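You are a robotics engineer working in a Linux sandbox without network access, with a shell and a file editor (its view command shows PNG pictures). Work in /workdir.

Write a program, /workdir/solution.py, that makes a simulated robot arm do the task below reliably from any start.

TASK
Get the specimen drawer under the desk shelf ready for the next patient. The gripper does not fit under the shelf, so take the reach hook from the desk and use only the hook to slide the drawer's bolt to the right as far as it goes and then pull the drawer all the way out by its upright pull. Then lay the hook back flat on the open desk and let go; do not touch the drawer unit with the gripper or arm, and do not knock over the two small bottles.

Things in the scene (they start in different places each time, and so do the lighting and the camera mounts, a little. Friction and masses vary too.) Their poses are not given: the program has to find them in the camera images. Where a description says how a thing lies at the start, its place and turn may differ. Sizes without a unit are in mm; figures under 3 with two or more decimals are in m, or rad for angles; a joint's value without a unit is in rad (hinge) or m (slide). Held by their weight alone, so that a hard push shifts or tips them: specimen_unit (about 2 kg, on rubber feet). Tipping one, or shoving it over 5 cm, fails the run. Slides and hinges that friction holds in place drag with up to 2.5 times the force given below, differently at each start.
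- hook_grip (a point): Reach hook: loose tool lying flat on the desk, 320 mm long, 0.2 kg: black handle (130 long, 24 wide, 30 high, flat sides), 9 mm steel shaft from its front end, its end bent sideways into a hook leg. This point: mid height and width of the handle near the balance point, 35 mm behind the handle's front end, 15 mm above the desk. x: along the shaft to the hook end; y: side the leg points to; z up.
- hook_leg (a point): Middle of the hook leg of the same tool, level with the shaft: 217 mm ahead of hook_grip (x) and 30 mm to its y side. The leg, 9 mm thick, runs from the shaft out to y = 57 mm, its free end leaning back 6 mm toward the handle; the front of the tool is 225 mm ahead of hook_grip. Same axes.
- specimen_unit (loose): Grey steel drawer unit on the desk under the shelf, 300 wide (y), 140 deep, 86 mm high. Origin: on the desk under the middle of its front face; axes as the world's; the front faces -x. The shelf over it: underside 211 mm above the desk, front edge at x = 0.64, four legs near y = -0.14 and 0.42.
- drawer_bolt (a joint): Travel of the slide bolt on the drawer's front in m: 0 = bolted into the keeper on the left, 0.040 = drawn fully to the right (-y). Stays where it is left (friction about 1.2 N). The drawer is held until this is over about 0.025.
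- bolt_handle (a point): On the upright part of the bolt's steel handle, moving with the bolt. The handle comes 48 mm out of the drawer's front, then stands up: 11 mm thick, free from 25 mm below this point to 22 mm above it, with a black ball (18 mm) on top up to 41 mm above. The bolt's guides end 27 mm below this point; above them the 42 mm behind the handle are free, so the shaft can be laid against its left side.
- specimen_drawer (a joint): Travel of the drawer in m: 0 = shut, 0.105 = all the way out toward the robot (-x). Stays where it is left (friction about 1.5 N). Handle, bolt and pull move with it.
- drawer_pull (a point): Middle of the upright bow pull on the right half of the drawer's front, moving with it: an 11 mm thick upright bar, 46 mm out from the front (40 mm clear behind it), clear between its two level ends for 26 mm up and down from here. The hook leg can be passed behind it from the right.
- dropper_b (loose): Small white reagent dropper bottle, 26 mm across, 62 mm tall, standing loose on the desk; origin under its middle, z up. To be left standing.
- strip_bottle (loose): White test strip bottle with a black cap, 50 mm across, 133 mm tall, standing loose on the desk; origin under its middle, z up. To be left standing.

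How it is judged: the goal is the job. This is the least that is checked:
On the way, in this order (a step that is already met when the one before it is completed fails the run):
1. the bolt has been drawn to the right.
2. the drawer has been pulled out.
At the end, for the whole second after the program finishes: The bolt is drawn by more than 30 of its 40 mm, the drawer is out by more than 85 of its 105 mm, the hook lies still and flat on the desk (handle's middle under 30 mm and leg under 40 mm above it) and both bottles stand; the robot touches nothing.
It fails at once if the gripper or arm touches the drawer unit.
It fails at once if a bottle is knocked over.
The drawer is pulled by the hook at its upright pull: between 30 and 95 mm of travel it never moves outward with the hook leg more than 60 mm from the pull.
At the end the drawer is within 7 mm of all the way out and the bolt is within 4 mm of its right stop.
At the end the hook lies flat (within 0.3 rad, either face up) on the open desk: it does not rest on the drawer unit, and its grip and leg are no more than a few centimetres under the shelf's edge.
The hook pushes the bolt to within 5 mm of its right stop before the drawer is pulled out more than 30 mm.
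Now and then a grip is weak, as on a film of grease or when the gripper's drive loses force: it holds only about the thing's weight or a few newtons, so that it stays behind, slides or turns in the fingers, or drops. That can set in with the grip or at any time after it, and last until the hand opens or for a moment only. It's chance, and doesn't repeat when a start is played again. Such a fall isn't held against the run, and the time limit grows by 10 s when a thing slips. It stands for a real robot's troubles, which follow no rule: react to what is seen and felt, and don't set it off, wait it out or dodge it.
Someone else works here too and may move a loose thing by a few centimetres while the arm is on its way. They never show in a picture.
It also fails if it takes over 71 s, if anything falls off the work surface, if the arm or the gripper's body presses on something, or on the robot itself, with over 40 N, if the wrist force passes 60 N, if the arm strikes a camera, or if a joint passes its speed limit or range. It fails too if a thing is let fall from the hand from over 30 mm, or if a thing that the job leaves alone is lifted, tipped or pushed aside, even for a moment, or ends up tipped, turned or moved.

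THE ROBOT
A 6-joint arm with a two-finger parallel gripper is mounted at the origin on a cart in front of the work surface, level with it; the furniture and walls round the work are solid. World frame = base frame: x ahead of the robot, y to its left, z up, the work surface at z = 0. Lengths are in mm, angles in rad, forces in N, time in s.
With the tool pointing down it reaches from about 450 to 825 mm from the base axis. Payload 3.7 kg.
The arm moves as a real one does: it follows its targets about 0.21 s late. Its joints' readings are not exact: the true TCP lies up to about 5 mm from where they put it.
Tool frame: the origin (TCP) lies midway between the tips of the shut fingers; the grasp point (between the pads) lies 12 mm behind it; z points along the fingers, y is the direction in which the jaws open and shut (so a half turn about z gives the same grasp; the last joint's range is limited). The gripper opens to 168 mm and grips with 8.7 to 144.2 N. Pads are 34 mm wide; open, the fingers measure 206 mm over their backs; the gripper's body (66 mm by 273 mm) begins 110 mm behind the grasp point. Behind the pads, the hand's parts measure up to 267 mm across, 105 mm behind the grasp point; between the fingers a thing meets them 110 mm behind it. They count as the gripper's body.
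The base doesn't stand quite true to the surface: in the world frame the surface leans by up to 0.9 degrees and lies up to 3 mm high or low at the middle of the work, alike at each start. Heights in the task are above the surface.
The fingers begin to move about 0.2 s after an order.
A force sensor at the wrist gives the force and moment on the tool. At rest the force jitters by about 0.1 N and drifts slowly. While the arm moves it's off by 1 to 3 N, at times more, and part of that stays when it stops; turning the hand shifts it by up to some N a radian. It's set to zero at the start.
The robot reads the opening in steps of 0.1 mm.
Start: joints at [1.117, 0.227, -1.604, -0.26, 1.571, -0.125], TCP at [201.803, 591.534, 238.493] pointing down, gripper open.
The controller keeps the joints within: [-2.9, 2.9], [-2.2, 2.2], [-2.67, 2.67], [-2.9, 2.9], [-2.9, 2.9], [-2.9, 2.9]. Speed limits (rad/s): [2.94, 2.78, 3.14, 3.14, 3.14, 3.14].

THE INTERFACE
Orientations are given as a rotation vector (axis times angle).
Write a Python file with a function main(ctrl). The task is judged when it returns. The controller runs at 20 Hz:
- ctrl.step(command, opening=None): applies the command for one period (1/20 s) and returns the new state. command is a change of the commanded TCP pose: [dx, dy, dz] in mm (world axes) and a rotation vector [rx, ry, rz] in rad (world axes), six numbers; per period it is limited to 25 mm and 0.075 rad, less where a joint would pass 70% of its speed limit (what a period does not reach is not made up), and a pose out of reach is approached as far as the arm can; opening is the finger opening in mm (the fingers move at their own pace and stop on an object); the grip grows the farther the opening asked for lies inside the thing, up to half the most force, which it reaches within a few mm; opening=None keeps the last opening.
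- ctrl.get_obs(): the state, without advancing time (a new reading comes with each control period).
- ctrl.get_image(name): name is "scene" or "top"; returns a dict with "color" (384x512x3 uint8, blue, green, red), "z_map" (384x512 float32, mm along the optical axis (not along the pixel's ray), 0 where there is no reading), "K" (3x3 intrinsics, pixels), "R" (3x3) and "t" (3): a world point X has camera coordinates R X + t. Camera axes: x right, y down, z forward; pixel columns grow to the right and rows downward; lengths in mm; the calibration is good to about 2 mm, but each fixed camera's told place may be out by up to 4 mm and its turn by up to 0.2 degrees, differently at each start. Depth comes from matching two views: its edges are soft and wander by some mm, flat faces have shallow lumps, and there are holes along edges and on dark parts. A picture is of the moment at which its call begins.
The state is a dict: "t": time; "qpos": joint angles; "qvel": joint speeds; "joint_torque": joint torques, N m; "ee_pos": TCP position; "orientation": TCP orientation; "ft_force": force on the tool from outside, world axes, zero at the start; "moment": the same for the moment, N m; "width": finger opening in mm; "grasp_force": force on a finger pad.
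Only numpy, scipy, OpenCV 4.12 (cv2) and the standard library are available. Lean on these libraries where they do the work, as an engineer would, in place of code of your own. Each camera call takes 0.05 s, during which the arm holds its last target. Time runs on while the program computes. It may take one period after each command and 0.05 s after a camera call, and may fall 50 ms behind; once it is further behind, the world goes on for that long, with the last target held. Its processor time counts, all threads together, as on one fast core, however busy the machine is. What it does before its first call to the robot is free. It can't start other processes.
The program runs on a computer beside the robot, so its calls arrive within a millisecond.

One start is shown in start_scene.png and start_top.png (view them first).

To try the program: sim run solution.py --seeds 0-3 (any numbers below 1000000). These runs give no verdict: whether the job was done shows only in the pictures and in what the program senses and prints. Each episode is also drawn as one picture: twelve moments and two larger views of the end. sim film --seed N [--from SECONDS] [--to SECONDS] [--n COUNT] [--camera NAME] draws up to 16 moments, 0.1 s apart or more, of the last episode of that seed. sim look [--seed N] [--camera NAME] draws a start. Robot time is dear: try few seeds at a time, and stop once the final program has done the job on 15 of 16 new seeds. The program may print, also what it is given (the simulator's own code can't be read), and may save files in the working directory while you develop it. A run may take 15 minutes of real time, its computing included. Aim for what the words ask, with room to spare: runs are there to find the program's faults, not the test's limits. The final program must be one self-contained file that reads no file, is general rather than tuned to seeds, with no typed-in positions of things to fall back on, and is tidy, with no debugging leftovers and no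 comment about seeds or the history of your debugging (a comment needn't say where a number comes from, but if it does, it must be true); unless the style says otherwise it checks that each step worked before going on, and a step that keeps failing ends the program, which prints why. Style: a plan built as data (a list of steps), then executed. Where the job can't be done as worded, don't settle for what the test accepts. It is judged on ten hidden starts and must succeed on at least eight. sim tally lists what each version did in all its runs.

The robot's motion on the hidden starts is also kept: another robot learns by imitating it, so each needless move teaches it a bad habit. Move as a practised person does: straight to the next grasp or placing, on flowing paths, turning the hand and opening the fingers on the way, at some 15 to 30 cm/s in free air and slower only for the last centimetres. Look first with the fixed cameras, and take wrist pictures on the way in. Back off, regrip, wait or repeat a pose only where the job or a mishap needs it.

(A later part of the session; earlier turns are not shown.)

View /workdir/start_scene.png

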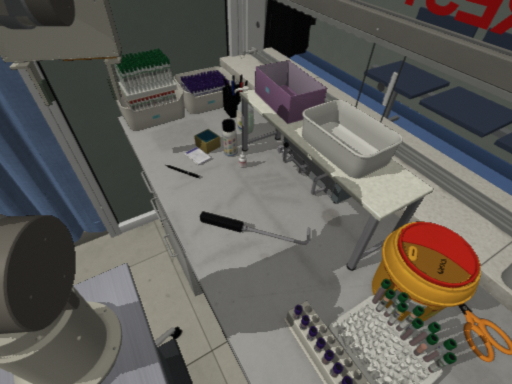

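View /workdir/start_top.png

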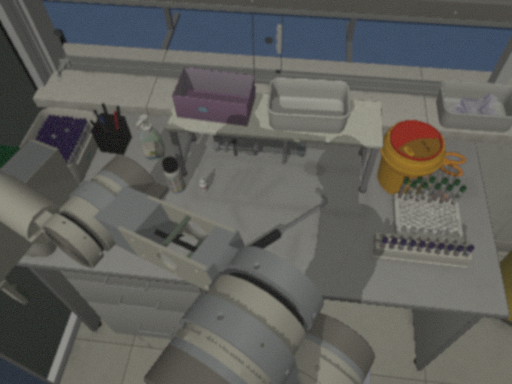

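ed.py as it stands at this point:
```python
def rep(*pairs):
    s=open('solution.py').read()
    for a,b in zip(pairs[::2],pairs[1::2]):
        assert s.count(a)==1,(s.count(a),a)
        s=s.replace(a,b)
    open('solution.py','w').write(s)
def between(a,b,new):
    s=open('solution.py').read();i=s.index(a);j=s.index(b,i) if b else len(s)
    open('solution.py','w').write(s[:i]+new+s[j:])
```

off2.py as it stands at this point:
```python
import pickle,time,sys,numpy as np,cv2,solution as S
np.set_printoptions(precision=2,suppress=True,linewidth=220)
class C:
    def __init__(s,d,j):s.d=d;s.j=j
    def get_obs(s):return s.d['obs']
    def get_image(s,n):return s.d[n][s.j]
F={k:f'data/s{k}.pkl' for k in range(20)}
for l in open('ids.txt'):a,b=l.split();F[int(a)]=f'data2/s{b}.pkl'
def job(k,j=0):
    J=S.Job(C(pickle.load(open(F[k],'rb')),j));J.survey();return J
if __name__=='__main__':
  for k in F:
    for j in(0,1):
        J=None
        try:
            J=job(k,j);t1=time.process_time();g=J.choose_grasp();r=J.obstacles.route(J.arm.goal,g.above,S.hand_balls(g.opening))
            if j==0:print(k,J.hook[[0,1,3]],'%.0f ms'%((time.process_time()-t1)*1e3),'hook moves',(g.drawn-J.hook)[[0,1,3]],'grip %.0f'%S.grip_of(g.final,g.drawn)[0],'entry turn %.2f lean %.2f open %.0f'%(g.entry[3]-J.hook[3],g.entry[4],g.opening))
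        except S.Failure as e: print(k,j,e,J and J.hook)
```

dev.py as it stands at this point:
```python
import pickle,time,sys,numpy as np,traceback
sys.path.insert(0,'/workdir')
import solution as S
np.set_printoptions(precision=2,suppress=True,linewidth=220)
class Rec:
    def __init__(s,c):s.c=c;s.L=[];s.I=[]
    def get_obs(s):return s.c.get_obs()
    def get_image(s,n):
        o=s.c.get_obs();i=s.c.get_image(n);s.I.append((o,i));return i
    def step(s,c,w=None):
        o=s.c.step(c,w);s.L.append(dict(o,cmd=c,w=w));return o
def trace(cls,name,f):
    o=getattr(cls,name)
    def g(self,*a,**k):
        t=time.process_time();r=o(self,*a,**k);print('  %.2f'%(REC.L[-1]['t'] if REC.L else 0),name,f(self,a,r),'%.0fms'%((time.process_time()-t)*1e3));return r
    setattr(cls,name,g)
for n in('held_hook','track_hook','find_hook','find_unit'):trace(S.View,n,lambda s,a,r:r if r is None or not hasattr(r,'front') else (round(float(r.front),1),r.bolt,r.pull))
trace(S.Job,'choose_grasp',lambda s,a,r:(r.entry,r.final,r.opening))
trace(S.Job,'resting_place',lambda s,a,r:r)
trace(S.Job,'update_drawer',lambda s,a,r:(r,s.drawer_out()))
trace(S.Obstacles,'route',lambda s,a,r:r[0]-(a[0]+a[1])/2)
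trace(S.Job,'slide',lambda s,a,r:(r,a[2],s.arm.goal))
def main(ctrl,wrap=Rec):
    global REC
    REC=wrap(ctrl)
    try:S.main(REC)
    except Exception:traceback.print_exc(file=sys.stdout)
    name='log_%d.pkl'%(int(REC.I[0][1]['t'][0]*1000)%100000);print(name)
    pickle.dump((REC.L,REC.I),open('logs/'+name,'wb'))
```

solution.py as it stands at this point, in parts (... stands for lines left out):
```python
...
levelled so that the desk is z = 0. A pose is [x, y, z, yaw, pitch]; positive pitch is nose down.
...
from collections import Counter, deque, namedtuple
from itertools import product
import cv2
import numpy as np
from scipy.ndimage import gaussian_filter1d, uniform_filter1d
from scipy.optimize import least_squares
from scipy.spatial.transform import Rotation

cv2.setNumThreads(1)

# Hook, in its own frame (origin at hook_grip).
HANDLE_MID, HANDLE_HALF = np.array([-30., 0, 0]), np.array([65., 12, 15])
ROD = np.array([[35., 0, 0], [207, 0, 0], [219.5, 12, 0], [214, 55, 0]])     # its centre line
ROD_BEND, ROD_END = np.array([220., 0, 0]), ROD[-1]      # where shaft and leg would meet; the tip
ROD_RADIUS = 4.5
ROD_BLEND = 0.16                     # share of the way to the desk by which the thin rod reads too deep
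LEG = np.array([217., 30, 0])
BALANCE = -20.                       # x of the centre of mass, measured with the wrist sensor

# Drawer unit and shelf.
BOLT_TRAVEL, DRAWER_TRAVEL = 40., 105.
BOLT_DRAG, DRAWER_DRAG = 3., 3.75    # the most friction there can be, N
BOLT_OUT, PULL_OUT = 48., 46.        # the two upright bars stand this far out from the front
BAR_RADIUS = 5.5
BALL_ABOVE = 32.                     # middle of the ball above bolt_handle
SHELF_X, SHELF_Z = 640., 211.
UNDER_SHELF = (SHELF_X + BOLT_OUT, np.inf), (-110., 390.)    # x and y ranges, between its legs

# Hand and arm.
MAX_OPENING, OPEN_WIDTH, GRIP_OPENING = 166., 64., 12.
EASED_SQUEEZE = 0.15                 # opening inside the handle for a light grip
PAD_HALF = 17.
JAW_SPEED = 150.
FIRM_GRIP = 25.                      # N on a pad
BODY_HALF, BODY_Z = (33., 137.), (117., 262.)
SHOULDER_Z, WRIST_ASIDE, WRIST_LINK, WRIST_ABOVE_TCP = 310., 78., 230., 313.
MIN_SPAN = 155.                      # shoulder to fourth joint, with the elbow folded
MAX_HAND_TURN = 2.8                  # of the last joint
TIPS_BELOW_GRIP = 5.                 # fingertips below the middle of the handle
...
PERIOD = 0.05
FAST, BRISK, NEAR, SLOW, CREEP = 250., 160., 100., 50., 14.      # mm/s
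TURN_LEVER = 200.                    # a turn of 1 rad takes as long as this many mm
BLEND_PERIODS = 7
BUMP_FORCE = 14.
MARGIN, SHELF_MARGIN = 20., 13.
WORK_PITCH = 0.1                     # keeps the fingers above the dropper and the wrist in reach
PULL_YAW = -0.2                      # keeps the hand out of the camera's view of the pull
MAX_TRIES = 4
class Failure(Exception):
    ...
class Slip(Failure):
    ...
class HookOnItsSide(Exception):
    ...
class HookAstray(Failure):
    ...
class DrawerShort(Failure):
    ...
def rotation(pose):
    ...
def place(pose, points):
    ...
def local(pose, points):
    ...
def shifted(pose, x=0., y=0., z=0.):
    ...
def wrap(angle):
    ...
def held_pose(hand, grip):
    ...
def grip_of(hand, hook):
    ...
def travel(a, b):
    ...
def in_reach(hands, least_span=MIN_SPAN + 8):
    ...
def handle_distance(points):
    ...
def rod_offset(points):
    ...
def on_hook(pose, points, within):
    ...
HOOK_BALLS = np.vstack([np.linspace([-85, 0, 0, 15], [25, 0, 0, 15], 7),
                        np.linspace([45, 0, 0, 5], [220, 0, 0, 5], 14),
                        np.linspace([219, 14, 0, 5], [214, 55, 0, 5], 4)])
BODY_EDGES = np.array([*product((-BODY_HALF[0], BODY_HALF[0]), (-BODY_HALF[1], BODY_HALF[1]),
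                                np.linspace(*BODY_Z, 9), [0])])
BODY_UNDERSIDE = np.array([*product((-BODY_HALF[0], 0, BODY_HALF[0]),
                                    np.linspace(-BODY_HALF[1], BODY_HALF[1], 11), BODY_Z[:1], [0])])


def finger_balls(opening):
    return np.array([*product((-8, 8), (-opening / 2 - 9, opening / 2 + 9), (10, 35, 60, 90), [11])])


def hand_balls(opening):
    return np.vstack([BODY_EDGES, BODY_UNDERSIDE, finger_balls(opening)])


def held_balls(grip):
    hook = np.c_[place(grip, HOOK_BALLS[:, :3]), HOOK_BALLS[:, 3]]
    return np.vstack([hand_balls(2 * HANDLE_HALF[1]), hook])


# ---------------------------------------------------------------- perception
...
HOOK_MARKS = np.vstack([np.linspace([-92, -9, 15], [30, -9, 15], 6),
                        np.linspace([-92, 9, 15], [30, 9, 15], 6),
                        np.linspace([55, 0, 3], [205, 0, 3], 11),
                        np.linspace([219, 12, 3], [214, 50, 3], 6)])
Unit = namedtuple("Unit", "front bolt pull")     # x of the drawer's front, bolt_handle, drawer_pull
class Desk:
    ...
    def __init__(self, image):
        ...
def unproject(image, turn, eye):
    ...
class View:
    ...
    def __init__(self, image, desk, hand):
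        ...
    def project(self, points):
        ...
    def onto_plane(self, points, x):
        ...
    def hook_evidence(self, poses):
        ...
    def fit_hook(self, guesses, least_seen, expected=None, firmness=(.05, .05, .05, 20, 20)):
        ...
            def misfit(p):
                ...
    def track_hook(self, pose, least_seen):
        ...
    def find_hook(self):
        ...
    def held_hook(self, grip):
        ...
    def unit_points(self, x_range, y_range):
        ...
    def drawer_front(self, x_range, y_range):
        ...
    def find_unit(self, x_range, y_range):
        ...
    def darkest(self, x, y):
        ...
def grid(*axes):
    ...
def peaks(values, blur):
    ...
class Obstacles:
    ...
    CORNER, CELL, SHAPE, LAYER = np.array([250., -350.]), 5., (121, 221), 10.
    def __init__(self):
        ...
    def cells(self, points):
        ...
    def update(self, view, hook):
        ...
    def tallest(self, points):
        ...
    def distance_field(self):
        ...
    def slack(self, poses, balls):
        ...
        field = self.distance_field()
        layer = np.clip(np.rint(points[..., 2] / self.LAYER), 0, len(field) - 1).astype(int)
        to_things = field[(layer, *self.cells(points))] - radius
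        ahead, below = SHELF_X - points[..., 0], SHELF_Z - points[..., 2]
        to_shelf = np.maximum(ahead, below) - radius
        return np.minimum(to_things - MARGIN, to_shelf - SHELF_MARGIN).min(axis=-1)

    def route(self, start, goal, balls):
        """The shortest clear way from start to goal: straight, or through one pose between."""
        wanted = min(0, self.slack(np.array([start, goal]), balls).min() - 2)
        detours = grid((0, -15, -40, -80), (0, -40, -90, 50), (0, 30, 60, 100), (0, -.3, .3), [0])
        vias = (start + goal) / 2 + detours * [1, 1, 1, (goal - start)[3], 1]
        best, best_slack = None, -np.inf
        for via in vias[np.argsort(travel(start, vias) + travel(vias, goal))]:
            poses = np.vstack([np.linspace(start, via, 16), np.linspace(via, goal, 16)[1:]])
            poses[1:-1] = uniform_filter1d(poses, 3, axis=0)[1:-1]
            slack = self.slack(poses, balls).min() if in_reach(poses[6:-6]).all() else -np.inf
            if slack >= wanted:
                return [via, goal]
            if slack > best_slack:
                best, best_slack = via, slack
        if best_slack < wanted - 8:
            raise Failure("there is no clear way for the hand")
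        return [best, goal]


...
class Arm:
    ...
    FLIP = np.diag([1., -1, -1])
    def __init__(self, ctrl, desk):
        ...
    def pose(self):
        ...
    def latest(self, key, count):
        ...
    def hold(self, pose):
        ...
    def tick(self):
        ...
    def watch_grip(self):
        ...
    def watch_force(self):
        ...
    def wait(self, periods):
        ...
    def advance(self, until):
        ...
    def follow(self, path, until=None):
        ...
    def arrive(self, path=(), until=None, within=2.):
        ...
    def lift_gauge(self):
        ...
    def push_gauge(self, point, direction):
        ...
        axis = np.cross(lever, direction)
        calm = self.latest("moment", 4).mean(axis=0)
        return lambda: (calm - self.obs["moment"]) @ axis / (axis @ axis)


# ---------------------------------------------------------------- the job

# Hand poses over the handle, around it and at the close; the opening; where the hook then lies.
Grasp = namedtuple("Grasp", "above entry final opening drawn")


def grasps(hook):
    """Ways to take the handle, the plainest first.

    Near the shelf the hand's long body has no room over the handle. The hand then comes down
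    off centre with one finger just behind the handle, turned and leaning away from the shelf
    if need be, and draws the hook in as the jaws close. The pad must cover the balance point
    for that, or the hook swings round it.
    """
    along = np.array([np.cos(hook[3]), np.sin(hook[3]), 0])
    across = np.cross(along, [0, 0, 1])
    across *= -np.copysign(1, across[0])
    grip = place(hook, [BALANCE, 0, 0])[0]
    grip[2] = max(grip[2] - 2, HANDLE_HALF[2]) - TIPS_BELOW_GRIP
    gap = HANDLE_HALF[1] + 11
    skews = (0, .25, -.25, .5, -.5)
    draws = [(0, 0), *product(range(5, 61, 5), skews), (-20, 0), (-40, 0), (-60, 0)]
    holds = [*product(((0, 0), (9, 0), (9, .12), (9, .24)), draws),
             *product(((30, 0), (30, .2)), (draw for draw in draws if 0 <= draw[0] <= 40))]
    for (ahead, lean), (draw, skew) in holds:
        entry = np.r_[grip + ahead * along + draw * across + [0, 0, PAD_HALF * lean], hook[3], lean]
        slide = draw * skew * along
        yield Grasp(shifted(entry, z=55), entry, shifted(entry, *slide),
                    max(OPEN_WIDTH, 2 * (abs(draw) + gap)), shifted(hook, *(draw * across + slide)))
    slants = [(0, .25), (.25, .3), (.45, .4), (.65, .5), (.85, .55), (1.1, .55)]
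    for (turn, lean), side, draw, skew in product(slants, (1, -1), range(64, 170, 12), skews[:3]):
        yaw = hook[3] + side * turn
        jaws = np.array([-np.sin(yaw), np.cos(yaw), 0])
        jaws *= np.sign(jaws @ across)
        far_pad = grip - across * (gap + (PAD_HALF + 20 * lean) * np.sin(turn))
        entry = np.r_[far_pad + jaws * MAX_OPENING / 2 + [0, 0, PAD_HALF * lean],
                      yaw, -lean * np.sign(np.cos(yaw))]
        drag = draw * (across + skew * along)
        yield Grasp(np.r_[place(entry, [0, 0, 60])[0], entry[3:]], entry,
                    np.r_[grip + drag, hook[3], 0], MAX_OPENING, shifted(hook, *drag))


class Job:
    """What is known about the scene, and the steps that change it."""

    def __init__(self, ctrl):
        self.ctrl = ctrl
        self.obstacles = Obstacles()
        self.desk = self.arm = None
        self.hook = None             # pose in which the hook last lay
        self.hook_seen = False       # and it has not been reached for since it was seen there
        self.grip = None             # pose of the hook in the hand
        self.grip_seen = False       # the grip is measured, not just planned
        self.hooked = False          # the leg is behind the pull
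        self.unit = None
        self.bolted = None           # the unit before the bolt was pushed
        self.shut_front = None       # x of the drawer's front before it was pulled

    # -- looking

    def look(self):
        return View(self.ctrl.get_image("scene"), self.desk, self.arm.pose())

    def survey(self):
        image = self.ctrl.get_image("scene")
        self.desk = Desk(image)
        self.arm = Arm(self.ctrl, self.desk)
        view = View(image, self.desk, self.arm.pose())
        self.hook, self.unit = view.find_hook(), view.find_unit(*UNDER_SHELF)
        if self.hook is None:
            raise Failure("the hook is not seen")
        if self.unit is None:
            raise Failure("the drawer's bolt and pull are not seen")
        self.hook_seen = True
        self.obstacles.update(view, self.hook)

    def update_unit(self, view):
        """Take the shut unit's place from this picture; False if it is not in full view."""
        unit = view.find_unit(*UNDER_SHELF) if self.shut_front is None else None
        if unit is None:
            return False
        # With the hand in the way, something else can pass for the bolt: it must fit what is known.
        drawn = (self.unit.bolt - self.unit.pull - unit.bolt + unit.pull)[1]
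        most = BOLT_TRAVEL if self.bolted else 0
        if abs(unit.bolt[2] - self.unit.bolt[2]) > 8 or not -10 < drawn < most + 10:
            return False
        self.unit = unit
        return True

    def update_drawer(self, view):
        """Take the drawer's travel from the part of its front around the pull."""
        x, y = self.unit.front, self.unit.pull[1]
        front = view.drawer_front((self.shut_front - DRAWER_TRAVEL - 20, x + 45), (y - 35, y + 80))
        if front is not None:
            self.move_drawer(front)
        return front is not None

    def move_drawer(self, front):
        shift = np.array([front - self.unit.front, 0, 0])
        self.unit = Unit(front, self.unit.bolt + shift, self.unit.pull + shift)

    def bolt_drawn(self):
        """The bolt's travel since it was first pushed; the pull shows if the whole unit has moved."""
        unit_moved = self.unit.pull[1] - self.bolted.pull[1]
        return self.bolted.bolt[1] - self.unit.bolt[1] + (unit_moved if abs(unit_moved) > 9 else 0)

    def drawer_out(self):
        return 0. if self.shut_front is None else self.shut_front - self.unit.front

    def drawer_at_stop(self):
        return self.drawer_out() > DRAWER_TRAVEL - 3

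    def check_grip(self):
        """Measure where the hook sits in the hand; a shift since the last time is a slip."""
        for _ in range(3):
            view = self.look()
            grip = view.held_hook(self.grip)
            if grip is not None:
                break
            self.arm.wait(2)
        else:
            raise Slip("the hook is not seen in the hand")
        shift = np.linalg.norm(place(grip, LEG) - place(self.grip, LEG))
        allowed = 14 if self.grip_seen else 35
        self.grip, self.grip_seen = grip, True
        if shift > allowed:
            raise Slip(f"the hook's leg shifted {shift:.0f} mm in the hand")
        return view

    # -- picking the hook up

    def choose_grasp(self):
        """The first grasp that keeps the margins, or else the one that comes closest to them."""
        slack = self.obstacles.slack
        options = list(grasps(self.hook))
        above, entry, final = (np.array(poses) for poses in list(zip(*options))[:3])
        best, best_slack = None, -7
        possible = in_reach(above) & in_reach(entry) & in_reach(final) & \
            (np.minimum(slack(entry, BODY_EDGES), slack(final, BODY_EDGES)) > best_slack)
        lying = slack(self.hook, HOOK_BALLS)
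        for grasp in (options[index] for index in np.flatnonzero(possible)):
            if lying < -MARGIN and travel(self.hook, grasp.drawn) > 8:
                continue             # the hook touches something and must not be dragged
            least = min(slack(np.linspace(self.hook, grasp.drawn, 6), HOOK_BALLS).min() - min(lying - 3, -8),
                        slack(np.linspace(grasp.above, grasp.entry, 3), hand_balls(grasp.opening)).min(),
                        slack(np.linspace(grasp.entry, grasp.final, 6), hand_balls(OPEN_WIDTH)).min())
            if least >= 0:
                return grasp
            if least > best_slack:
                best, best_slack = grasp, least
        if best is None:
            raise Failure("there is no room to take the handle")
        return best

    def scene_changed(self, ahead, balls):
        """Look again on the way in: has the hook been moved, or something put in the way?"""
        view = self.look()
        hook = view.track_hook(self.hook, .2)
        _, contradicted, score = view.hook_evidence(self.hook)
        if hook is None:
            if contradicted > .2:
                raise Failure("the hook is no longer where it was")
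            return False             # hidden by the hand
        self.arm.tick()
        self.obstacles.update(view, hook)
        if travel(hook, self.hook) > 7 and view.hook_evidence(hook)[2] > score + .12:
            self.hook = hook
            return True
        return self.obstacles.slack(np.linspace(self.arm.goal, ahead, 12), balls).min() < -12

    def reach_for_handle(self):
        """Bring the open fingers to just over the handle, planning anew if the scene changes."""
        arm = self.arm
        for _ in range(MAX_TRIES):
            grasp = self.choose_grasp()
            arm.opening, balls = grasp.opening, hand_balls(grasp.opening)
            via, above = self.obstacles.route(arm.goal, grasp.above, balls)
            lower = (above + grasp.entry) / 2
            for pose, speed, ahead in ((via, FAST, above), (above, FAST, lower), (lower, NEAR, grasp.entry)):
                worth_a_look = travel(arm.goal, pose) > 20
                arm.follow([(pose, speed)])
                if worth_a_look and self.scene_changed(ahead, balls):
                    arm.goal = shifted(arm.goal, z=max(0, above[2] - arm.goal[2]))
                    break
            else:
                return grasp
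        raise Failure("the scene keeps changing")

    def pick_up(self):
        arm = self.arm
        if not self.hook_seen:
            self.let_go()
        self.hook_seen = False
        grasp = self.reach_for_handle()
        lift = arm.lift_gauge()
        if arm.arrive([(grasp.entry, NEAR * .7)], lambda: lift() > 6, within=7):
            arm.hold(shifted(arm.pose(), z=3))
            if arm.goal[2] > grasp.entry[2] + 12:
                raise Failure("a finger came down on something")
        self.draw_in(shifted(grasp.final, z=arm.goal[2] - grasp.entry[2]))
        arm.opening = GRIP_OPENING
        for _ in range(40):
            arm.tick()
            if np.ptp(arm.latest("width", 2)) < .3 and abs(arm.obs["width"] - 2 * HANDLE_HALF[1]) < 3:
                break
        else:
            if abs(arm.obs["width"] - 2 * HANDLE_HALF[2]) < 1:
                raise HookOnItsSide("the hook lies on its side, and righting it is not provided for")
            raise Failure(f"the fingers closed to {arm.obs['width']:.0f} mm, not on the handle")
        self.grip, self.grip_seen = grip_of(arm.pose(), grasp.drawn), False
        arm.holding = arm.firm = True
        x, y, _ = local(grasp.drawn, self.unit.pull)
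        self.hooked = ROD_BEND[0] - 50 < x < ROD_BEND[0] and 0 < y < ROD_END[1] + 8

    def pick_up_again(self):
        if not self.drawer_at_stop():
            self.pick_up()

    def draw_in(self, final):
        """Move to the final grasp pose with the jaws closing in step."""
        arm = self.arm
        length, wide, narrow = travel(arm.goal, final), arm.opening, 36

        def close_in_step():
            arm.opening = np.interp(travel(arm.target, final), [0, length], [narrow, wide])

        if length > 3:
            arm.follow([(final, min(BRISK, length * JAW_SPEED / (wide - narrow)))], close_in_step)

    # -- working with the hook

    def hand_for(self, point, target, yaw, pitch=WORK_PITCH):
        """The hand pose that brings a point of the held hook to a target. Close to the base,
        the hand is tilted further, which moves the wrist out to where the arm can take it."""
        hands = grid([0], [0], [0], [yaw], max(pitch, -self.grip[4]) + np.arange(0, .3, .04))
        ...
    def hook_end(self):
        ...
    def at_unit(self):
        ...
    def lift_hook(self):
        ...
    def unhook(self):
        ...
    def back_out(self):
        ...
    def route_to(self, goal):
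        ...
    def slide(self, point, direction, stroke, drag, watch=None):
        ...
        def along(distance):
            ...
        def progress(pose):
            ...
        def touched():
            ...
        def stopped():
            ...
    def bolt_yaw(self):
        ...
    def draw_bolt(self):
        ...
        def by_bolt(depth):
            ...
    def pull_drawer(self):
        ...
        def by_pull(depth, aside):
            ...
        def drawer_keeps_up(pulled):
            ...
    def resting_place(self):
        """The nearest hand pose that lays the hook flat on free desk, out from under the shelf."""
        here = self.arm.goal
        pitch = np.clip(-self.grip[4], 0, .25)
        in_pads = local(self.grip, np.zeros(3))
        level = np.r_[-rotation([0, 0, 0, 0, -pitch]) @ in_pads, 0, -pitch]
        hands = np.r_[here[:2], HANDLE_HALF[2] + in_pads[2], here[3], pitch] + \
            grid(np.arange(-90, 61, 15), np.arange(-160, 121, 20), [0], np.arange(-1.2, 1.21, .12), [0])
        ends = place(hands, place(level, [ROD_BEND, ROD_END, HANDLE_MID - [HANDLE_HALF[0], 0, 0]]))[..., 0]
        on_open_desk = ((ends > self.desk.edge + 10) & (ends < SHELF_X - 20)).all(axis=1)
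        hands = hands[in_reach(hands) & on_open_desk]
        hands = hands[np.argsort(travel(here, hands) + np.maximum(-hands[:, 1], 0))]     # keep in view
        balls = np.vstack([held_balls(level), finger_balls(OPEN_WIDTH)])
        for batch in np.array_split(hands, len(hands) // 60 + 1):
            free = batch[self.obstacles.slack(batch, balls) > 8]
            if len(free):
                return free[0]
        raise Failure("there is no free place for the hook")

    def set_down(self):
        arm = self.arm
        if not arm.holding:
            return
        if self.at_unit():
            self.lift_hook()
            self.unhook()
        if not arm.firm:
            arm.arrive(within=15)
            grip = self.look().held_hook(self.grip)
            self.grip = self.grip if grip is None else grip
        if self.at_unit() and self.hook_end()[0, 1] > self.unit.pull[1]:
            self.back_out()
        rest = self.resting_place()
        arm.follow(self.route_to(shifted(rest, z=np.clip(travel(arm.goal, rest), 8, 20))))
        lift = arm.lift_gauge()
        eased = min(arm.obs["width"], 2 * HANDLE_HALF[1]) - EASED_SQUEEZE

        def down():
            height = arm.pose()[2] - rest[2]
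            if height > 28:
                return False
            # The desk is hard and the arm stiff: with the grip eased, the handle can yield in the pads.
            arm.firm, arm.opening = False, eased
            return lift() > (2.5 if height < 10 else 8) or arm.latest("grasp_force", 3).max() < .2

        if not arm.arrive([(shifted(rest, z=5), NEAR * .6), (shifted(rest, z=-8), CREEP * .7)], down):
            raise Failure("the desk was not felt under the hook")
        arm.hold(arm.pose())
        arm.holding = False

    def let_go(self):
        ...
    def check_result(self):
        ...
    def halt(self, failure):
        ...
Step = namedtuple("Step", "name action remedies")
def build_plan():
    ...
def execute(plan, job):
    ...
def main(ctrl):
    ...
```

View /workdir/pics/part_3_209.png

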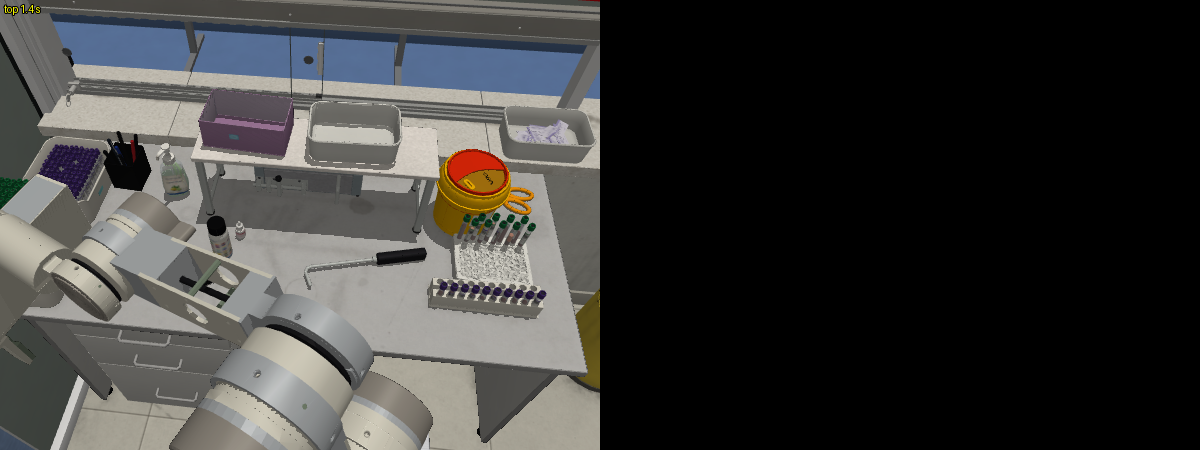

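```bash
cd /workdir && cp solution.py prev2.bak && python3 - <<'E'
from ed import *
between("# Hand poses over the handle, around it","class Job:",'''# Near the shelf the hand's long body has no room over the handle. The hand then comes down off
# centre with one finger just behind the handle, turned and leaning if need be, and draws the hook
# in as the jaws close. A pad that covers the balance point can also steer the hook round; one
# ahead of that point swings the hook about the handle's rear end.

# The hand's pose over the handle; its poses and openings from entry to close; where the hook then lies.
Grasp = namedtuple("Grasp", "above hands openings drawn")


def entry_options(side):
    """In the hook's frame: where the handle is held, hand poses around it, and their openings."""
    hold, turn, lean, offset = grid(HOLDS, np.arange(-4, 5) * .22, (0, .12, .24, .4, .55, -.2, -.4, -.55),
                                    np.arange(0, 61, 5)).T
    behind = HANDLE_HALF[1] + 11 + (PAD_HALF + 20 * abs(lean)) * abs(np.sin(turn))
    half = behind / np.cos(turn) + offset
    hands = np.c_[hold - side * half * np.sin(turn), side * (half * np.cos(turn) - behind),
                  PAD_HALF * abs(lean) - TIPS_BELOW_GRIP, turn, lean]
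    possible = 2 * half <= MAX_OPENING
    return hold[possible], hands[possible], np.maximum(2 * half, OPEN_WIDTH)[possible]


def close_options(side):
    """In the hook's frame: where the handle is held, hand poses at the close, and the hook's poses."""
    hold, draw, steer, lean = grid(HOLDS, np.r_[0:70:5, 70:171:10], (0, .25, .5, .75, 1, -.3, -.6),
                                   (0, .12, .24)).T
    swing = steer * draw / (hold - HANDLE_ENDS[0])
    x, y, yaw = hold - draw * np.sin(swing / 2), side * draw * np.cos(swing / 2), side * swing
    hands = np.c_[x, y, PAD_HALF * lean - TIPS_BELOW_GRIP, yaw, lean]
    hooks = np.c_[x - hold * np.cos(yaw), y - hold * np.sin(yaw), 0 * x, yaw, 0 * x]
    possible = (abs(swing) < .9) & np.where(hold == BALANCE, (draw > 0) | (steer == 0), steer == 1)
    return hold[possible], hands[possible], hooks[possible]


def make_grasp(entry, opening, final, drawn, side):
    """The grasp in which the far pad moves in a straight line while the jaws close."""
    hands, openings = np.linspace(entry, final, 7), np.linspace(opening, NARROW_WIDTH, 7)
    from_pad = side * openings[:, None] / 2 * rotation(hands)[:, :, 1]
    hands[:, :3] += from_pad - np.linspace(from_pad[0], from_pad[-1], 7)
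    return Grasp(np.r_[place(entry, [0, 0, 55])[0], entry[3:]], hands, openings, drawn)


def hook_track(hook, grasp, side):
    """The hook's poses while it is drawn in: it pivots on an end of its handle to line up with the pad."""
    hooks = np.linspace(hook, grasp.drawn, len(grasp.hands))
    centres = place(hooks, [BALANCE, 0, 0])[:, 0]
    pushed = np.linalg.norm(centres - centres[0], axis=1)
    hooks[:, 3] = hook[3] + side * np.clip(side * (grasp.hands[:, 3] - hook[3]),
                                           *(pushed / (BALANCE - end) for end in HANDLE_ENDS[::-1]))
    hooks[:, :3] += centres - place(hooks, [BALANCE, 0, 0])[:, 0]
    return hooks


def find_grasp(hook, obstacles, side):
    """The plainest clear grasp that draws the hook to one side (+1: its leg's), or None."""
    lying = obstacles.slack(hook, HOOK_BALLS)
    level = np.r_[hook[:2], max(place(hook, [BALANCE, 0, 0])[0, 2] - 2, HANDLE_HALF[2]), hook[3], 0]

    def hook_slack(hooks):
        return obstacles.slack(hooks, HOOK_BALLS) - min(lying - 3, -8)

    entry_holds, entries, openings = entry_options(side)
    entry_cost = 100 * abs(entries[:, 3]) + openings / 10
    entries = held_pose(level, entries)
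    entry_slack = np.where(in_reach(entries), obstacles.hand_slack(entries, openings), -np.inf)

    final_holds, finals, drawn = close_options(side)
    final_cost = abs(finals[:, 1]) + 100 * abs(finals[:, 3:]).sum(axis=1) + 1.5 * (final_holds - BALANCE)
    finals, drawn = held_pose(level, finals), held_pose(hook, drawn)
    final_slack = np.min([obstacles.hand_slack(finals, NARROW_WIDTH), hook_slack(drawn),
                          hook_slack((hook + drawn) / 2)], axis=0)
    stuck = (lying < -MARGIN) & (travel(hook, drawn) > 8)        # what touches something is not dragged
    final_slack[stuck | ~in_reach(finals)] = -np.inf

    first, last = np.nonzero((entry_slack[:, None] > -7) & (final_slack > -7) &
                             (entry_holds[:, None] == final_holds))
    slack = np.minimum(np.minimum(entry_slack[first], final_slack[last]), 0)
    cost = entry_cost[first] + final_cost[last] + travel(entries[first], finals[last]) - 25 * slack
    for pair in np.argsort(cost)[:150]:
        i, j = first[pair], last[pair]
        grasp = make_grasp(entries[i], openings[i], finals[j], drawn[j], side)
        hands = np.vstack([np.linspace(grasp.above, entries[i], 3), grasp.hands])
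        least = min(obstacles.hand_slack(hands, np.r_[[openings[i]] * 3, grasp.openings]).min(),
                    hook_slack(hook_track(hook, grasp, side)).min())
        if least > max(slack[pair] - 3, -7) and in_reach(hands).all():
            return grasp
    return None


''')
between("    def choose_grasp(self):","    def scene_changed",'''    def choose_grasp(self):
        toward_base = np.copysign(1, np.sin(self.hook[3]))
        for side in (toward_base, -toward_base):
            grasp = find_grasp(self.hook, self.obstacles, side)
            if grasp is not None:
                return grasp
        raise Failure("there is no room to take the handle")

''')
between("    def draw_in(self, final):","    # -- working with",'''    def draw_in(self, hands, openings):
        """Move through the grasp's poses with the jaws closing in step."""
        arm = self.arm
        to_go = travel(hands, hands[-1])

        def close_in_step():
            arm.opening = np.interp(travel(arm.target, hands[-1]), to_go[::-1], openings[::-1])

        if to_go[0] > 3:
            speed = min(BRISK, to_go[0] * JAW_SPEED / np.ptp(openings))
            arm.follow([(hand, speed) for hand in hands[1:]], close_in_step)

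''')
rep("""            arm.opening, balls = grasp.opening, hand_balls(grasp.opening)
""","""            entry, arm.opening, balls = grasp.hands[0], grasp.openings[0], hand_balls(grasp.openings[0])
""","lower = (above + grasp.entry) / 2","lower = (above + entry) / 2","(lower, NEAR, grasp.entry)","(lower, NEAR, entry)",
"""        lift = arm.lift_gauge()
        if arm.arrive([(grasp.entry, NEAR * .7)]""","""        entry, lift = grasp.hands[0], arm.lift_gauge()
        if arm.arrive([(entry, NEAR * .7)]""",
"arm.goal[2] > grasp.entry[2] + 12","arm.goal[2] > entry[2] + 12",
"self.draw_in(shifted(grasp.final, z=arm.goal[2] - grasp.entry[2]))","self.draw_in(shifted(grasp.hands, z=arm.goal[2] - entry[2]), grasp.openings)",
"MAX_OPENING, OPEN_WIDTH, GRIP_OPENING = 166., 64., 12.","MAX_OPENING, OPEN_WIDTH, NARROW_WIDTH, GRIP_OPENING = 166., 64., 36., 12.",
"ROD = np.array([[35.","HANDLE_ENDS = (-95., 35.)\nROD = np.array([[35.",
"\n# Drawer unit and shelf.","HOLDS = (BALANCE, BALANCE + 30)      # x at which the handle may be held\n\n# Drawer unit and shelf.",
"HANDLE_MID - [HANDLE_HALF[0], 0, 0]]","[HANDLE_ENDS[0], 0, 0]]",
'''

def finger_balls(opening):
    return np.array([*product((-8, 8), (-opening / 2 - 9, opening / 2 + 9), (10, 35, 60, 90), [11])])


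def hand_balls(opening):
    return np.vstack([BODY_EDGES, BODY_UNDERSIDE, finger_balls(opening)])
''','''BODY_BALLS = np.vstack([BODY_EDGES, BODY_UNDERSIDE])
FINGER_BALLS, FINGER_BACK = np.array([*product((-8, 8), [0], (10, 35, 60, 90), [11])]), 9.


def finger_balls(opening):
    return np.vstack([FINGER_BALLS + [0, side * (opening / 2 + FINGER_BACK), 0, 0] for side in (1, -1)])


def hand_balls(opening):
    return np.vstack([BODY_BALLS, finger_balls(opening)])
''',
'''    def route(self, start, goal, balls):''','''    def hand_slack(self, hands, openings):
        """The slack of the empty hand at poses that each have their own opening."""
        aside = np.zeros_like(hands)
        aside[:, :3] = rotation(hands)[:, :, 1] * (np.reshape(openings, (-1, 1)) / 2 + FINGER_BACK)
        return np.min([self.slack(hands, BODY_BALLS), self.slack(hands + aside, FINGER_BALLS),
                       self.slack(hands - aside, FINGER_BALLS)], axis=0)

    def route(self, start, goal, balls):''')
E
sed -i "s/S.hand_balls(g.opening)/S.hand_balls(g.openings[0])/; s/g\.final/g.hands[-1]/g; s/g\.entry/g.hands[0]/g; s/,g\.opening))/,g.openings[0]))/" off2.py
sed -i "s/'entry turn/'flean %.2f'%g.hands[-1][4],'entry turn/" off2.py
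sed -i "s/(r.entry,r.final,r.opening)/(r.hands[0],r.hands[-1],r.openings[0])/" dev.py
python3 off2.py
```

```text
0 [494.61 101.49   1.08] 86 ms hook moves [0. 0. 0.] grip 20 flean 0.00 entry turn 0.00 lean 0.00 open 64
1 [440.04  39.42   1.18] 65 ms hook moves [0. 0. 0.] grip 20 flean 0.00 entry turn 0.00 lean 0.00 open 64
2 [461.96  56.87   0.84] 88 ms hook moves [0. 0. 0.] grip 20 flean 0.00 entry turn 0.00 lean 0.00 open 64
3 [424.79  38.36   0.37] 64 ms hook moves [0. 0. 0.] grip 20 flean 0.00 entry turn 0.00 lean 0.00 open 64
4 [519.18  30.49   2.13] 56 ms hook moves [-12.71  -7.97   0.  ] grip 19 flean 0.24 entry turn 0.00 lean 0.24 open 76
5 [514.99 105.1    2.17] 61 ms hook moves [-8.25 -5.65  0.  ] grip 20 flean 0.24 entry turn 0.00 lean 0.24 open 66
6 [551.74  15.55   1.65] 48 ms hook moves [-64.81  -4.9    0.  ] grip 19 flean 0.24 entry turn 0.00 lean 0.40 open 166
7 [539.01  80.22   2.16] 52 ms hook moves [-33.3  -22.15   0.  ] grip 19 flean 0.24 entry turn 0.00 lean 0.24 open 126
8 [507.7   36.4    1.12] 73 ms hook moves [-13.51   6.52   0.  ] grip 20 flean 0.00 entry turn 0.00 lean 0.00 open 76
9 [505.06  74.31   1.66] 74 ms hook moves [-19.93  -1.71   0.  ] grip 20 flean 0.00 entry turn 0.00 lean 0.00 open 86
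10 [541.6  -30.4    1.39] 57 ms hook moves [-54.11   9.84   0.  ] grip 20 flean 0.00 entry turn 0.00 lean 0.00 open 156
11 [531.11 -89.27   1.96] 46 ms hook moves [-12.19  -5.98   0.14] grip -10 flean 0.24 entry turn 0.00 lean 0.24 open 96
12 [434.69  45.31   0.71] 64 ms hook moves [0. 0. 0.] grip 20 flean 0.00 entry turn 0.00 lean 0.00 open 64
13 [425.68  32.45   0.91] 63 ms hook moves [0. 0. 0.] grip 20 flean 0.00 entry turn 0.00 lean 0.00 open 64
14 [535.61  99.09   2.15] 39 ms hook moves [-29.23 -19.25   0.  ] grip 19 flean 0.24 entry turn 0.00 lean 0.24 open 116
15 [600.06 129.97  -1.88] 71 ms hook moves [-54.31  43.11  -0.73] grip 19 flean 0.24 entry turn -0.66 lean 0.55 open 142
16 [520.85  58.49   1.97] 61 ms hook moves [-41.39 -17.65   0.  ] grip 20 flean 0.00 entry turn 0.00 lean 0.00 open 136
17 [441.91 124.69   1.7 ] 76 ms hook moves [0. 0. 0.] grip 20 flean 0.00 entry turn 0.00 lean 0.00 open 64
18 [451.9    9.07   1.24] 83 ms hook moves [0. 0. 0.] grip 20 flean 0.00 entry turn 0.00 lean 0.00 open 64
19 [473.61 -15.44   1.63] 105 ms hook moves [0. 0. 0.] grip 20 flean 0.00 entry turn 0.00 lean 0.00 open 64
204 0 the hook is not seen None
209 [543.32 -67.94   1.82] 47 ms hook moves [-45.46 -15.4    0.15] grip 19 flean 0.24 entry turn 0.00 lean 0.24 open 156
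212 [543.63 -95.19   1.59] 45 ms hook moves [-35.46  -7.36   0.38] grip -10 flean 0.24 entry turn 0.22 lean 0.24 open 157
215 [574.25 -84.2    1.6 ] 41 ms hook moves [-51.72 -16.74   0.57] grip -10 flean 0.24 entry turn 0.66 lean 0.55 open 112
300 [537.11  79.26   1.94] 52 ms hook moves [-51.23 -20.     0.  ] grip 20 flean 0.12 entry turn 0.00 lean 0.12 open 156
301 [414.86  80.07   0.84] 63 ms hook moves [0. 0. 0.] grip 20 flean 0.00 entry turn 0.00 lean 0.00 open 64
302 [425.39  46.46   0.69] 56 ms hook moves [0. 0. 0.] grip 20 flean 0.00 entry turn 0.00 lean 0.00 open 64
303 [502.33  46.35   1.57] 74 ms hook moves [-15.   0.   0.] grip 20 flean 0.00 entry turn 0.00 lean 0.00 open 76
304 [432.21 126.4    0.66] 54 ms hook moves [0. 0. 0.] grip 20 flean 0.00 entry turn 0.00 lean 0.00 open 64
305 [426.62 107.07   1.18] 55 ms hook moves [0. 0. 0.] grip 20 flean 0.00 entry turn 0.00 lean 0.00 open 64
306 [463.6  -11.72   0.8 ] 79 ms hook moves [0. 0. 0.] grip 20 flean 0.00 entry turn 0.00 lean 0.00 open 64
307 [408.81 115.37   0.79] 55 ms hook moves [0. 0. 0.] grip 20 flean 0.00 entry turn 0.00 lean 0.00 open 64
308 [517.72 111.1   -1.47] 57 ms hook moves [-29.85  -3.03   0.  ] grip 20 flean 0.00 entry turn 0.00 lean 0.00 open 106
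309 [490.52  23.02   1.8 ] 76 ms hook moves [-9.74 -2.26  0.  ] grip 20 flean 0.00 entry turn 0.00 lean 0.00 open 66
310 [499.41  61.54  -1.37] 70 ms hook moves [-9.81 -1.96  0.  ] grip 20 flean 0.00 entry turn 0.00 lean 0.00 open 66
311 [450.39  53.48  -1.25] 57 ms hook moves [0. 0. 0.] grip 20 flean 0.00 entry turn 0.00 lean 0.00 open 64
312 [507.34  40.38   1.57] 68 ms hook moves [-20.     0.03   0.  ] grip 20 flean 0.00 entry turn 0.00 lean 0.00 open 86
313 [570.74 108.42   1.43] 50 ms hook moves [-78.65  26.    -0.36] grip 20 flean 0.00 entry turn -0.44 lean -0.40 open 164
314 [491.3   41.81   0.74] 89 ms hook moves [0. 0. 0.] grip 20 flean 0.00 entry turn 0.00 lean 0.00 open 64
315 [572.62 147.68   1.82] 45 ms hook moves [-52.66 -28.53   0.5 ] grip 20 flean 0.24 entry turn 0.44 lean 0.40 open 164
316 [505.32  68.89   2.11] 70 ms hook moves [0. 0. 0.] grip 19 flean 0.24 entry turn 0.00 lean 0.24 open 64
317 [444.87  51.8    1.34] 71 ms hook moves [0. 0. 0.] grip 20 flean 0.00 entry turn 0.00 lean 0.00 open 64
318 [415.21  67.71  -0.9 ] 52 ms hook moves [0. 0. 0.] grip 20 flean 0.00 entry turn 0.00 lean 0.00 open 64
319 [515.56  78.4    2.07] 73 ms hook moves [-13.19  -7.14   0.  ] grip 19 flean 0.24 entry turn 0.00 lean 0.24 open 76
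320 [451.33  83.74   1.92] 87 ms hook moves [0. 0. 0.] grip 20 flean 0.00 entry turn 0.00 lean 0.00 open 64
321 [502.92  77.84  -1.53] 86 ms hook moves [-14.99  -0.62   0.  ] grip 20 flean 0.00 entry turn 0.00 lean 0.00 open 76
322 [430.22  76.69   1.02] 73 ms hook moves [0. 0. 0.] grip 20 flean 0.00 entry turn 0.00 lean 0.00 open 64
323 [437.38 -20.04   0.66] 73 ms hook moves [0. 0. 0.] grip 20 flean 0.00 entry turn 0.00 lean 0.00 open 64
324 [474.45  25.9    1.1 ] 83 ms hook moves [0. 0. 0.] grip 20 flean 0.00 entry turn 0.00 lean 0.00 open 64
325 [530.51 -46.68   1.92] 50 ms hook moves [-51.66 -18.88   0.  ] grip 20 flean 0.00 entry turn 0.00 lean 0.00 open 156
326 [483.56 116.15   1.47] 85 ms hook moves [0. 0. 0.] grip 20 flean 0.00 entry turn 0.00 lean 0.00 open 64
327 [454.56  78.87   0.83] 72 ms hook moves [0. 0. 0.] grip 20 flean 0.00 entry turn 0.00 lean 0.00 open 64
328 [505.18  88.12  -1.34] 81 ms hook moves [-14.62  -3.36   0.  ] grip 20 flean 0.00 entry turn 0.00 lean 0.00 open 76
329 [463.99  62.96  -1.36] 57 ms hook moves [0. 0. 0.] grip 20 flean 0.00 entry turn 0.00 lean 0.00 open 64
330 [505.19  95.44  -1.6 ] 94 ms hook moves [-19.99   0.57   0.  ] grip 20 flean 0.00 entry turn 0.00 lean 0.00 open 86
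331 [457.55  78.64   0.91] 86 ms hook moves [0. 0. 0.] grip 20 flean 0.00 entry turn 0.00 lean 0.00 open 64
332 [540.64  71.72   1.22] 61 ms hook moves [-46.98  17.12   0.  ] grip 20 flean 0.00 entry turn 0.00 lean 0.00 open 146
333 [534.3  100.05   1.66] 54 ms hook moves [-49.79  -4.62   0.  ] grip 20 flean 0.00 entry turn 0.00 lean 0.00 open 146
334 [506.75  66.22   2.05] 83 ms hook moves [-17.78  -9.16   0.  ] grip 20 flean 0.12 entry turn 0.00 lean 0.12 open 86
335 [571.16 -13.28   2.25] 48 ms hook moves [-62.47 -49.97   0.  ] grip 19 flean 0.24 entry turn 0.00 lean 0.40 open 166
336 [454.76  19.31   1.52] 77 ms hook moves [0. 0. 0.] grip 20 flean 0.00 entry turn 0.00 lean 0.00 open 64
337 [519.28  46.33   1.71] 64 ms hook moves [-39.61  -5.59   0.  ] grip 20 flean 0.00 entry turn 0.00 lean 0.00 open 126
338 [463.06 100.04   1.64] 87 ms hook moves [0. 0. 0.] grip 20 flean 0.00 entry turn 0.00 lean 0.00 open 64
339 [452.68  -1.66   0.91] 70 ms hook moves [0. 0. 0.] grip 20 flean 0.00 entry turn 0.00 lean 0.00 open 64
```

```bash
cd /workdir && python3 - <<'E'
from ed import *
rep("    final_cost = abs(finals[:, 1]) + 100 * abs(finals[:, 3:]).sum(axis=1) + 1.5 * (final_holds - BALANCE)\n",
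"    final_cost = abs(finals) @ [0, 1, 0, 100, 250] + 2 * (final_holds - BALANCE)\n")
E
python3 off2.py | grep -v 'flean 0.00 entry turn 0.00 lean 0.00'
sed -n '/def fit_hook/,/def track_hook/p' solution.py
cat > h.py <<'E'
from off2 import *
o=S.View.fit_hook
def f(s,g,*a,**k):
    sc=s.hook_evidence(g)[2];b=g[np.argmax(sc)];r=o(s,g,0);print('   best guess',b,np.array(s.hook_evidence(b)),'fit',r,r is not None and np.array(s.hook_evidence(r)));return o(s,g,*a,**k)
S.View.fit_hook=f
for j in(0,1):
    try:job(204,j)
    except S.Failure as e:print(e)
S.View.fit_hook=o
ev=[]
for k in F:
  for j in(0,1):
    im=pickle.load(open(F[k],'rb'))['scene'][j];J=S.Job(C(pickle.load(open(F[k],'rb')),j))
    try:J.survey()
    except S.Failure:continue
    ev.append(J.look().hook_evidence(J.hook))
print(np.percentile(ev,[0,5,50,95,100],axis=0))
E
python3 h.py
```

```text
6 [551.74  15.55   1.65] 45 ms hook moves [-69.8   -5.28   0.  ] grip 20 flean 0.00 entry turn 0.00 lean 0.40 open 166
7 [539.01  80.22   2.16] 48 ms hook moves [-45.79 -30.46   0.  ] grip 20 flean 0.12 entry turn 0.00 lean 0.12 open 156
11 [531.11 -89.27   1.96] 51 ms hook moves [-12.19  -5.98   0.14] grip -10 flean 0.24 entry turn 0.00 lean 0.24 open 96
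14 [535.61  99.09   2.15] 54 ms hook moves [-41.76 -27.5    0.  ] grip 20 flean 0.12 entry turn 0.00 lean 0.12 open 146
15 [600.06 129.97  -1.88] 83 ms hook moves [-54.31  43.11  -0.73] grip 19 flean 0.24 entry turn -0.66 lean 0.55 open 142
204 0 the hook is not seen None
209 [543.32 -67.94   1.82] 42 ms hook moves [-55.24 -19.74   0.18] grip 20 flean 0.12 entry turn 0.00 lean 0.24 open 156
212 [543.63 -95.19   1.59] 56 ms hook moves [-35.46  -7.36   0.38] grip -10 flean 0.24 entry turn 0.22 lean 0.24 open 157
215 [574.25 -84.2    1.6 ] 59 ms hook moves [-51.72 -16.74   0.57] grip -10 flean 0.24 entry turn 0.66 lean 0.55 open 112
300 [537.11  79.26   1.94] 50 ms hook moves [-51.23 -20.     0.  ] grip 20 flean 0.12 entry turn 0.00 lean 0.12 open 156
313 [570.74 108.42   1.43] 52 ms hook moves [-78.65  26.    -0.36] grip 20 flean 0.00 entry turn -0.44 lean -0.40 open 164
315 [572.62 147.68   1.82] 44 ms hook moves [-52.66 -28.53   0.5 ] grip 20 flean 0.24 entry turn 0.44 lean 0.40 open 164
335 [571.16 -13.28   2.25] 43 ms hook moves [-62.47 -49.97   0.  ] grip 19 flean 0.24 entry turn 0.00 lean 0.40 open 166
    def fit_hook(self, guesses, least_seen, expected=None, firmness=(.05, .05, .05, 20, 20)):
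        """Refine the best of the guessed poses; None if too little of the hook is seen there."""
        score = self.hook_evidence(guesses)[2]
        if expected is not None:
            score -= travel(guesses, expected) / 1000
        pose = start = guesses[np.argmax(score)]
        points = self.points[self.crisp & (self.points[:, 2] > 10)]
        points = points[np.logical_or(*on_hook(pose, points, 40))]
        sight = points - self.eye
        sight /= np.linalg.norm(sight, axis=1, keepdims=True)
        too_deep = ROD_BLEND / (1 - ROD_BLEND) * points[:, 2:] / -sight[:, 2:]
        centres = points + sight * (ROD_RADIUS - too_deep)
        for gate in (14, 9):
            handle = points[on_hook(pose, points, gate)[0]][::4]
            rod = centres[on_hook(pose, centres, gate)[1]]
            if len(rod) + len(handle) < 15:
                return None

            def misfit(p):
                inside = local(p, np.vstack([handle, rod]))
                return np.r_[handle_distance(inside[:len(handle)]),
                             rod_offset(inside[len(handle):]).ravel(), (p - start) * firmness]

            pose = least_squares(misfit, pose, loss="soft_l1", f_scale=4,
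                                 x_scale=[1, 1, 1, .01, .01], max_nfev=5, ftol=3e-3).x
        confirmed, contradicted, _ = self.hook_evidence(pose)
        return pose if confirmed > least_seen and contradicted < .22 else None

    def track_hook(self, pose, least_seen):
   best guess [775.    38.97  44.91  -1.15  -0.15] [0.17 0.   0.16] fit [765.57  36.69  39.59  -1.42  -0.16] [ 0.1   0.14 -0.05]
the hook is not seen
   best guess [487.91  86.48  15.02   2.14  -0.  ] [1.   0.   0.93] fit [493.83  90.99  14.35   2.15   0.  ] [1.   0.   0.88]
[[0.9  0.   0.73]
 [0.93 0.   0.77]
 [0.97 0.03 0.86]
 [1.   0.07 0.93]
 [1.   0.1  0.94]]
```

```bash
cd /workdir && cat > h2.py <<'E'
from off2 import *
def blobs(k,j,show=False):
    d=pickle.load(open(F[k],'rb'));im=d['scene'][j];desk=S.Desk(im);a=S.Arm(C(d,j),desk);v=S.View(im,desk,a.pose())
    try:h=job(k,1).hook
    except S.Failure:return
    height=v.cloud[...,2];dg=np.percentile(v.grey[v.mask&(abs(height)<5)],75)
    dark=v.mask&(height>17)&(height<75)&(v.grey<.42*dg)
    n,l,st,_=cv2.connectedComponentsWithStats(dark.astype('u1'))
    for i in range(1,n):
        b=v.cloud[l==i];m,s,_=cv2.minAreaRect(b[:,:2].copy())
        if np.hypot(*(m-S.place(h,S.HANDLE_MID)[0,:2]))<70 and st[i,4]>30:print(k,j,st[i,4],'%.0f x %.0f'%(max(s),min(s)),'desk %.0f'%dg,end=' | ')
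    if show:
        c=im['color'].copy();c[dark]=(0,0,255);cv2.imwrite('a.png',cv2.resize(np.hstack([im['color'],c])[100:300],None,fx=1.5,fy=1.5))
blobs(204,0,True);print()
for k in F:blobs(k,0)
E
python3 h2.py
```

```text
204 0 83 40 x 25 desk 131 | 204 0 84 41 x 24 desk 131 | 204 0 63 35 x 29 desk 131 | 
0 0 262 134 x 22 desk 158 | 1 0 368 131 x 22 desk 156 | 2 0 316 130 x 25 desk 154 | 3 0 415 131 x 27 desk 161 | 4 0 382 128 x 24 desk 171 | 5 0 327 130 x 31 desk 194 | 6 0 378 130 x 27 desk 175 | 7 0 150 75 x 24 desk 143 | 7 0 117 53 x 26 desk 143 | 8 0 357 134 x 23 desk 170 | 9 0 291 128 x 25 desk 170 | 10 0 442 128 x 23 desk 153 | 11 0 505 127 x 26 desk 160 | 12 0 244 94 x 25 desk 148 | 12 0 49 28 x 13 desk 148 | 13 0 402 131 x 23 desk 184 | 14 0 305 128 x 31 desk 133 | 15 0 214 129 x 25 desk 145 | 16 0 356 127 x 25 desk 184 | 17 0 286 134 x 23 desk 175 | 18 0 367 133 x 24 desk 184 | 19 0 370 125 x 26 desk 173 | 204 0 83 40 x 25 desk 131 | 204 0 84 41 x 24 desk 131 | 204 0 63 35 x 29 desk 131 | 209 0 417 129 x 24 desk 156 | 212 0 388 130 x 27 desk 172 | 215 0 394 130 x 30 desk 154 | 300 0 321 127 x 27 desk 145 | 301 0 385 128 x 26 desk 155 | 302 0 336 133 x 25 desk 174 | 303 0 356 131 x 23 desk 178 | 304 0 329 126 x 26 desk 158 | 305 0 274 133 x 22 desk 160 | 306 0 136 60 x 24 desk 148 | 306 0 204 81 x 24 desk 148 | 307 0 225 108 x 29 desk 146 | 307 0 88 35 x 24 desk 146 | 308 0 82 62 x 26 desk 159 | 308 0 140 83 x 28 desk 159 | 309 0 382 129 x 29 desk 154 | 310 0 298 130 x 25 desk 152 | 311 0 343 129 x 24 desk 143 | 312 0 346 134 x 26 desk 145 | 313 0 184 106 x 25 desk 152 | 313 0 62 38 x 21 desk 152 | 314 0 321 127 x 25 desk 142 | 315 0 282 130 x 29 desk 157 | 316 0 361 137 x 30 desk 155 | 317 0 363 131 x 24 desk 155 | 318 0 136 50 x 27 desk 191 | 318 0 219 73 x 29 desk 191 | 319 0 310 131 x 23 desk 183 | 320 0 240 122 x 27 desk 165 | 321 0 282 131 x 28 desk 180 | 322 0 309 128 x 23 desk 188 | 323 0 396 133 x 24 desk 162 | 324 0 338 132 x 22 desk 173 | 325 0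 462 131 x 28 desk 156 | 326 0 271 132 x 24 desk 141 | 327 0 324 128 x 25 desk 165 | 328 0 268 123 x 27 desk 157 | 329 0 283 133 x 25 desk 159 | 330 0 254 130 x 22 desk 177 | 331 0 347 132 x 23 desk 160 | 332 0 273 131 x 25 desk 148 | 333 0 296 131 x 27 desk 149 | 334 0 240 99 x 29 desk 135 | 334 0 79 29 x 27 desk 135 | 335 0 348 128 x 26 desk 154 | 336 0 370 131 x 25 desk 152 | 337 0 315 131 x 25 desk 171 | 338 0 310 128 x 26 desk 175 | 339 0 347 132 x 24 desk 162 |
```

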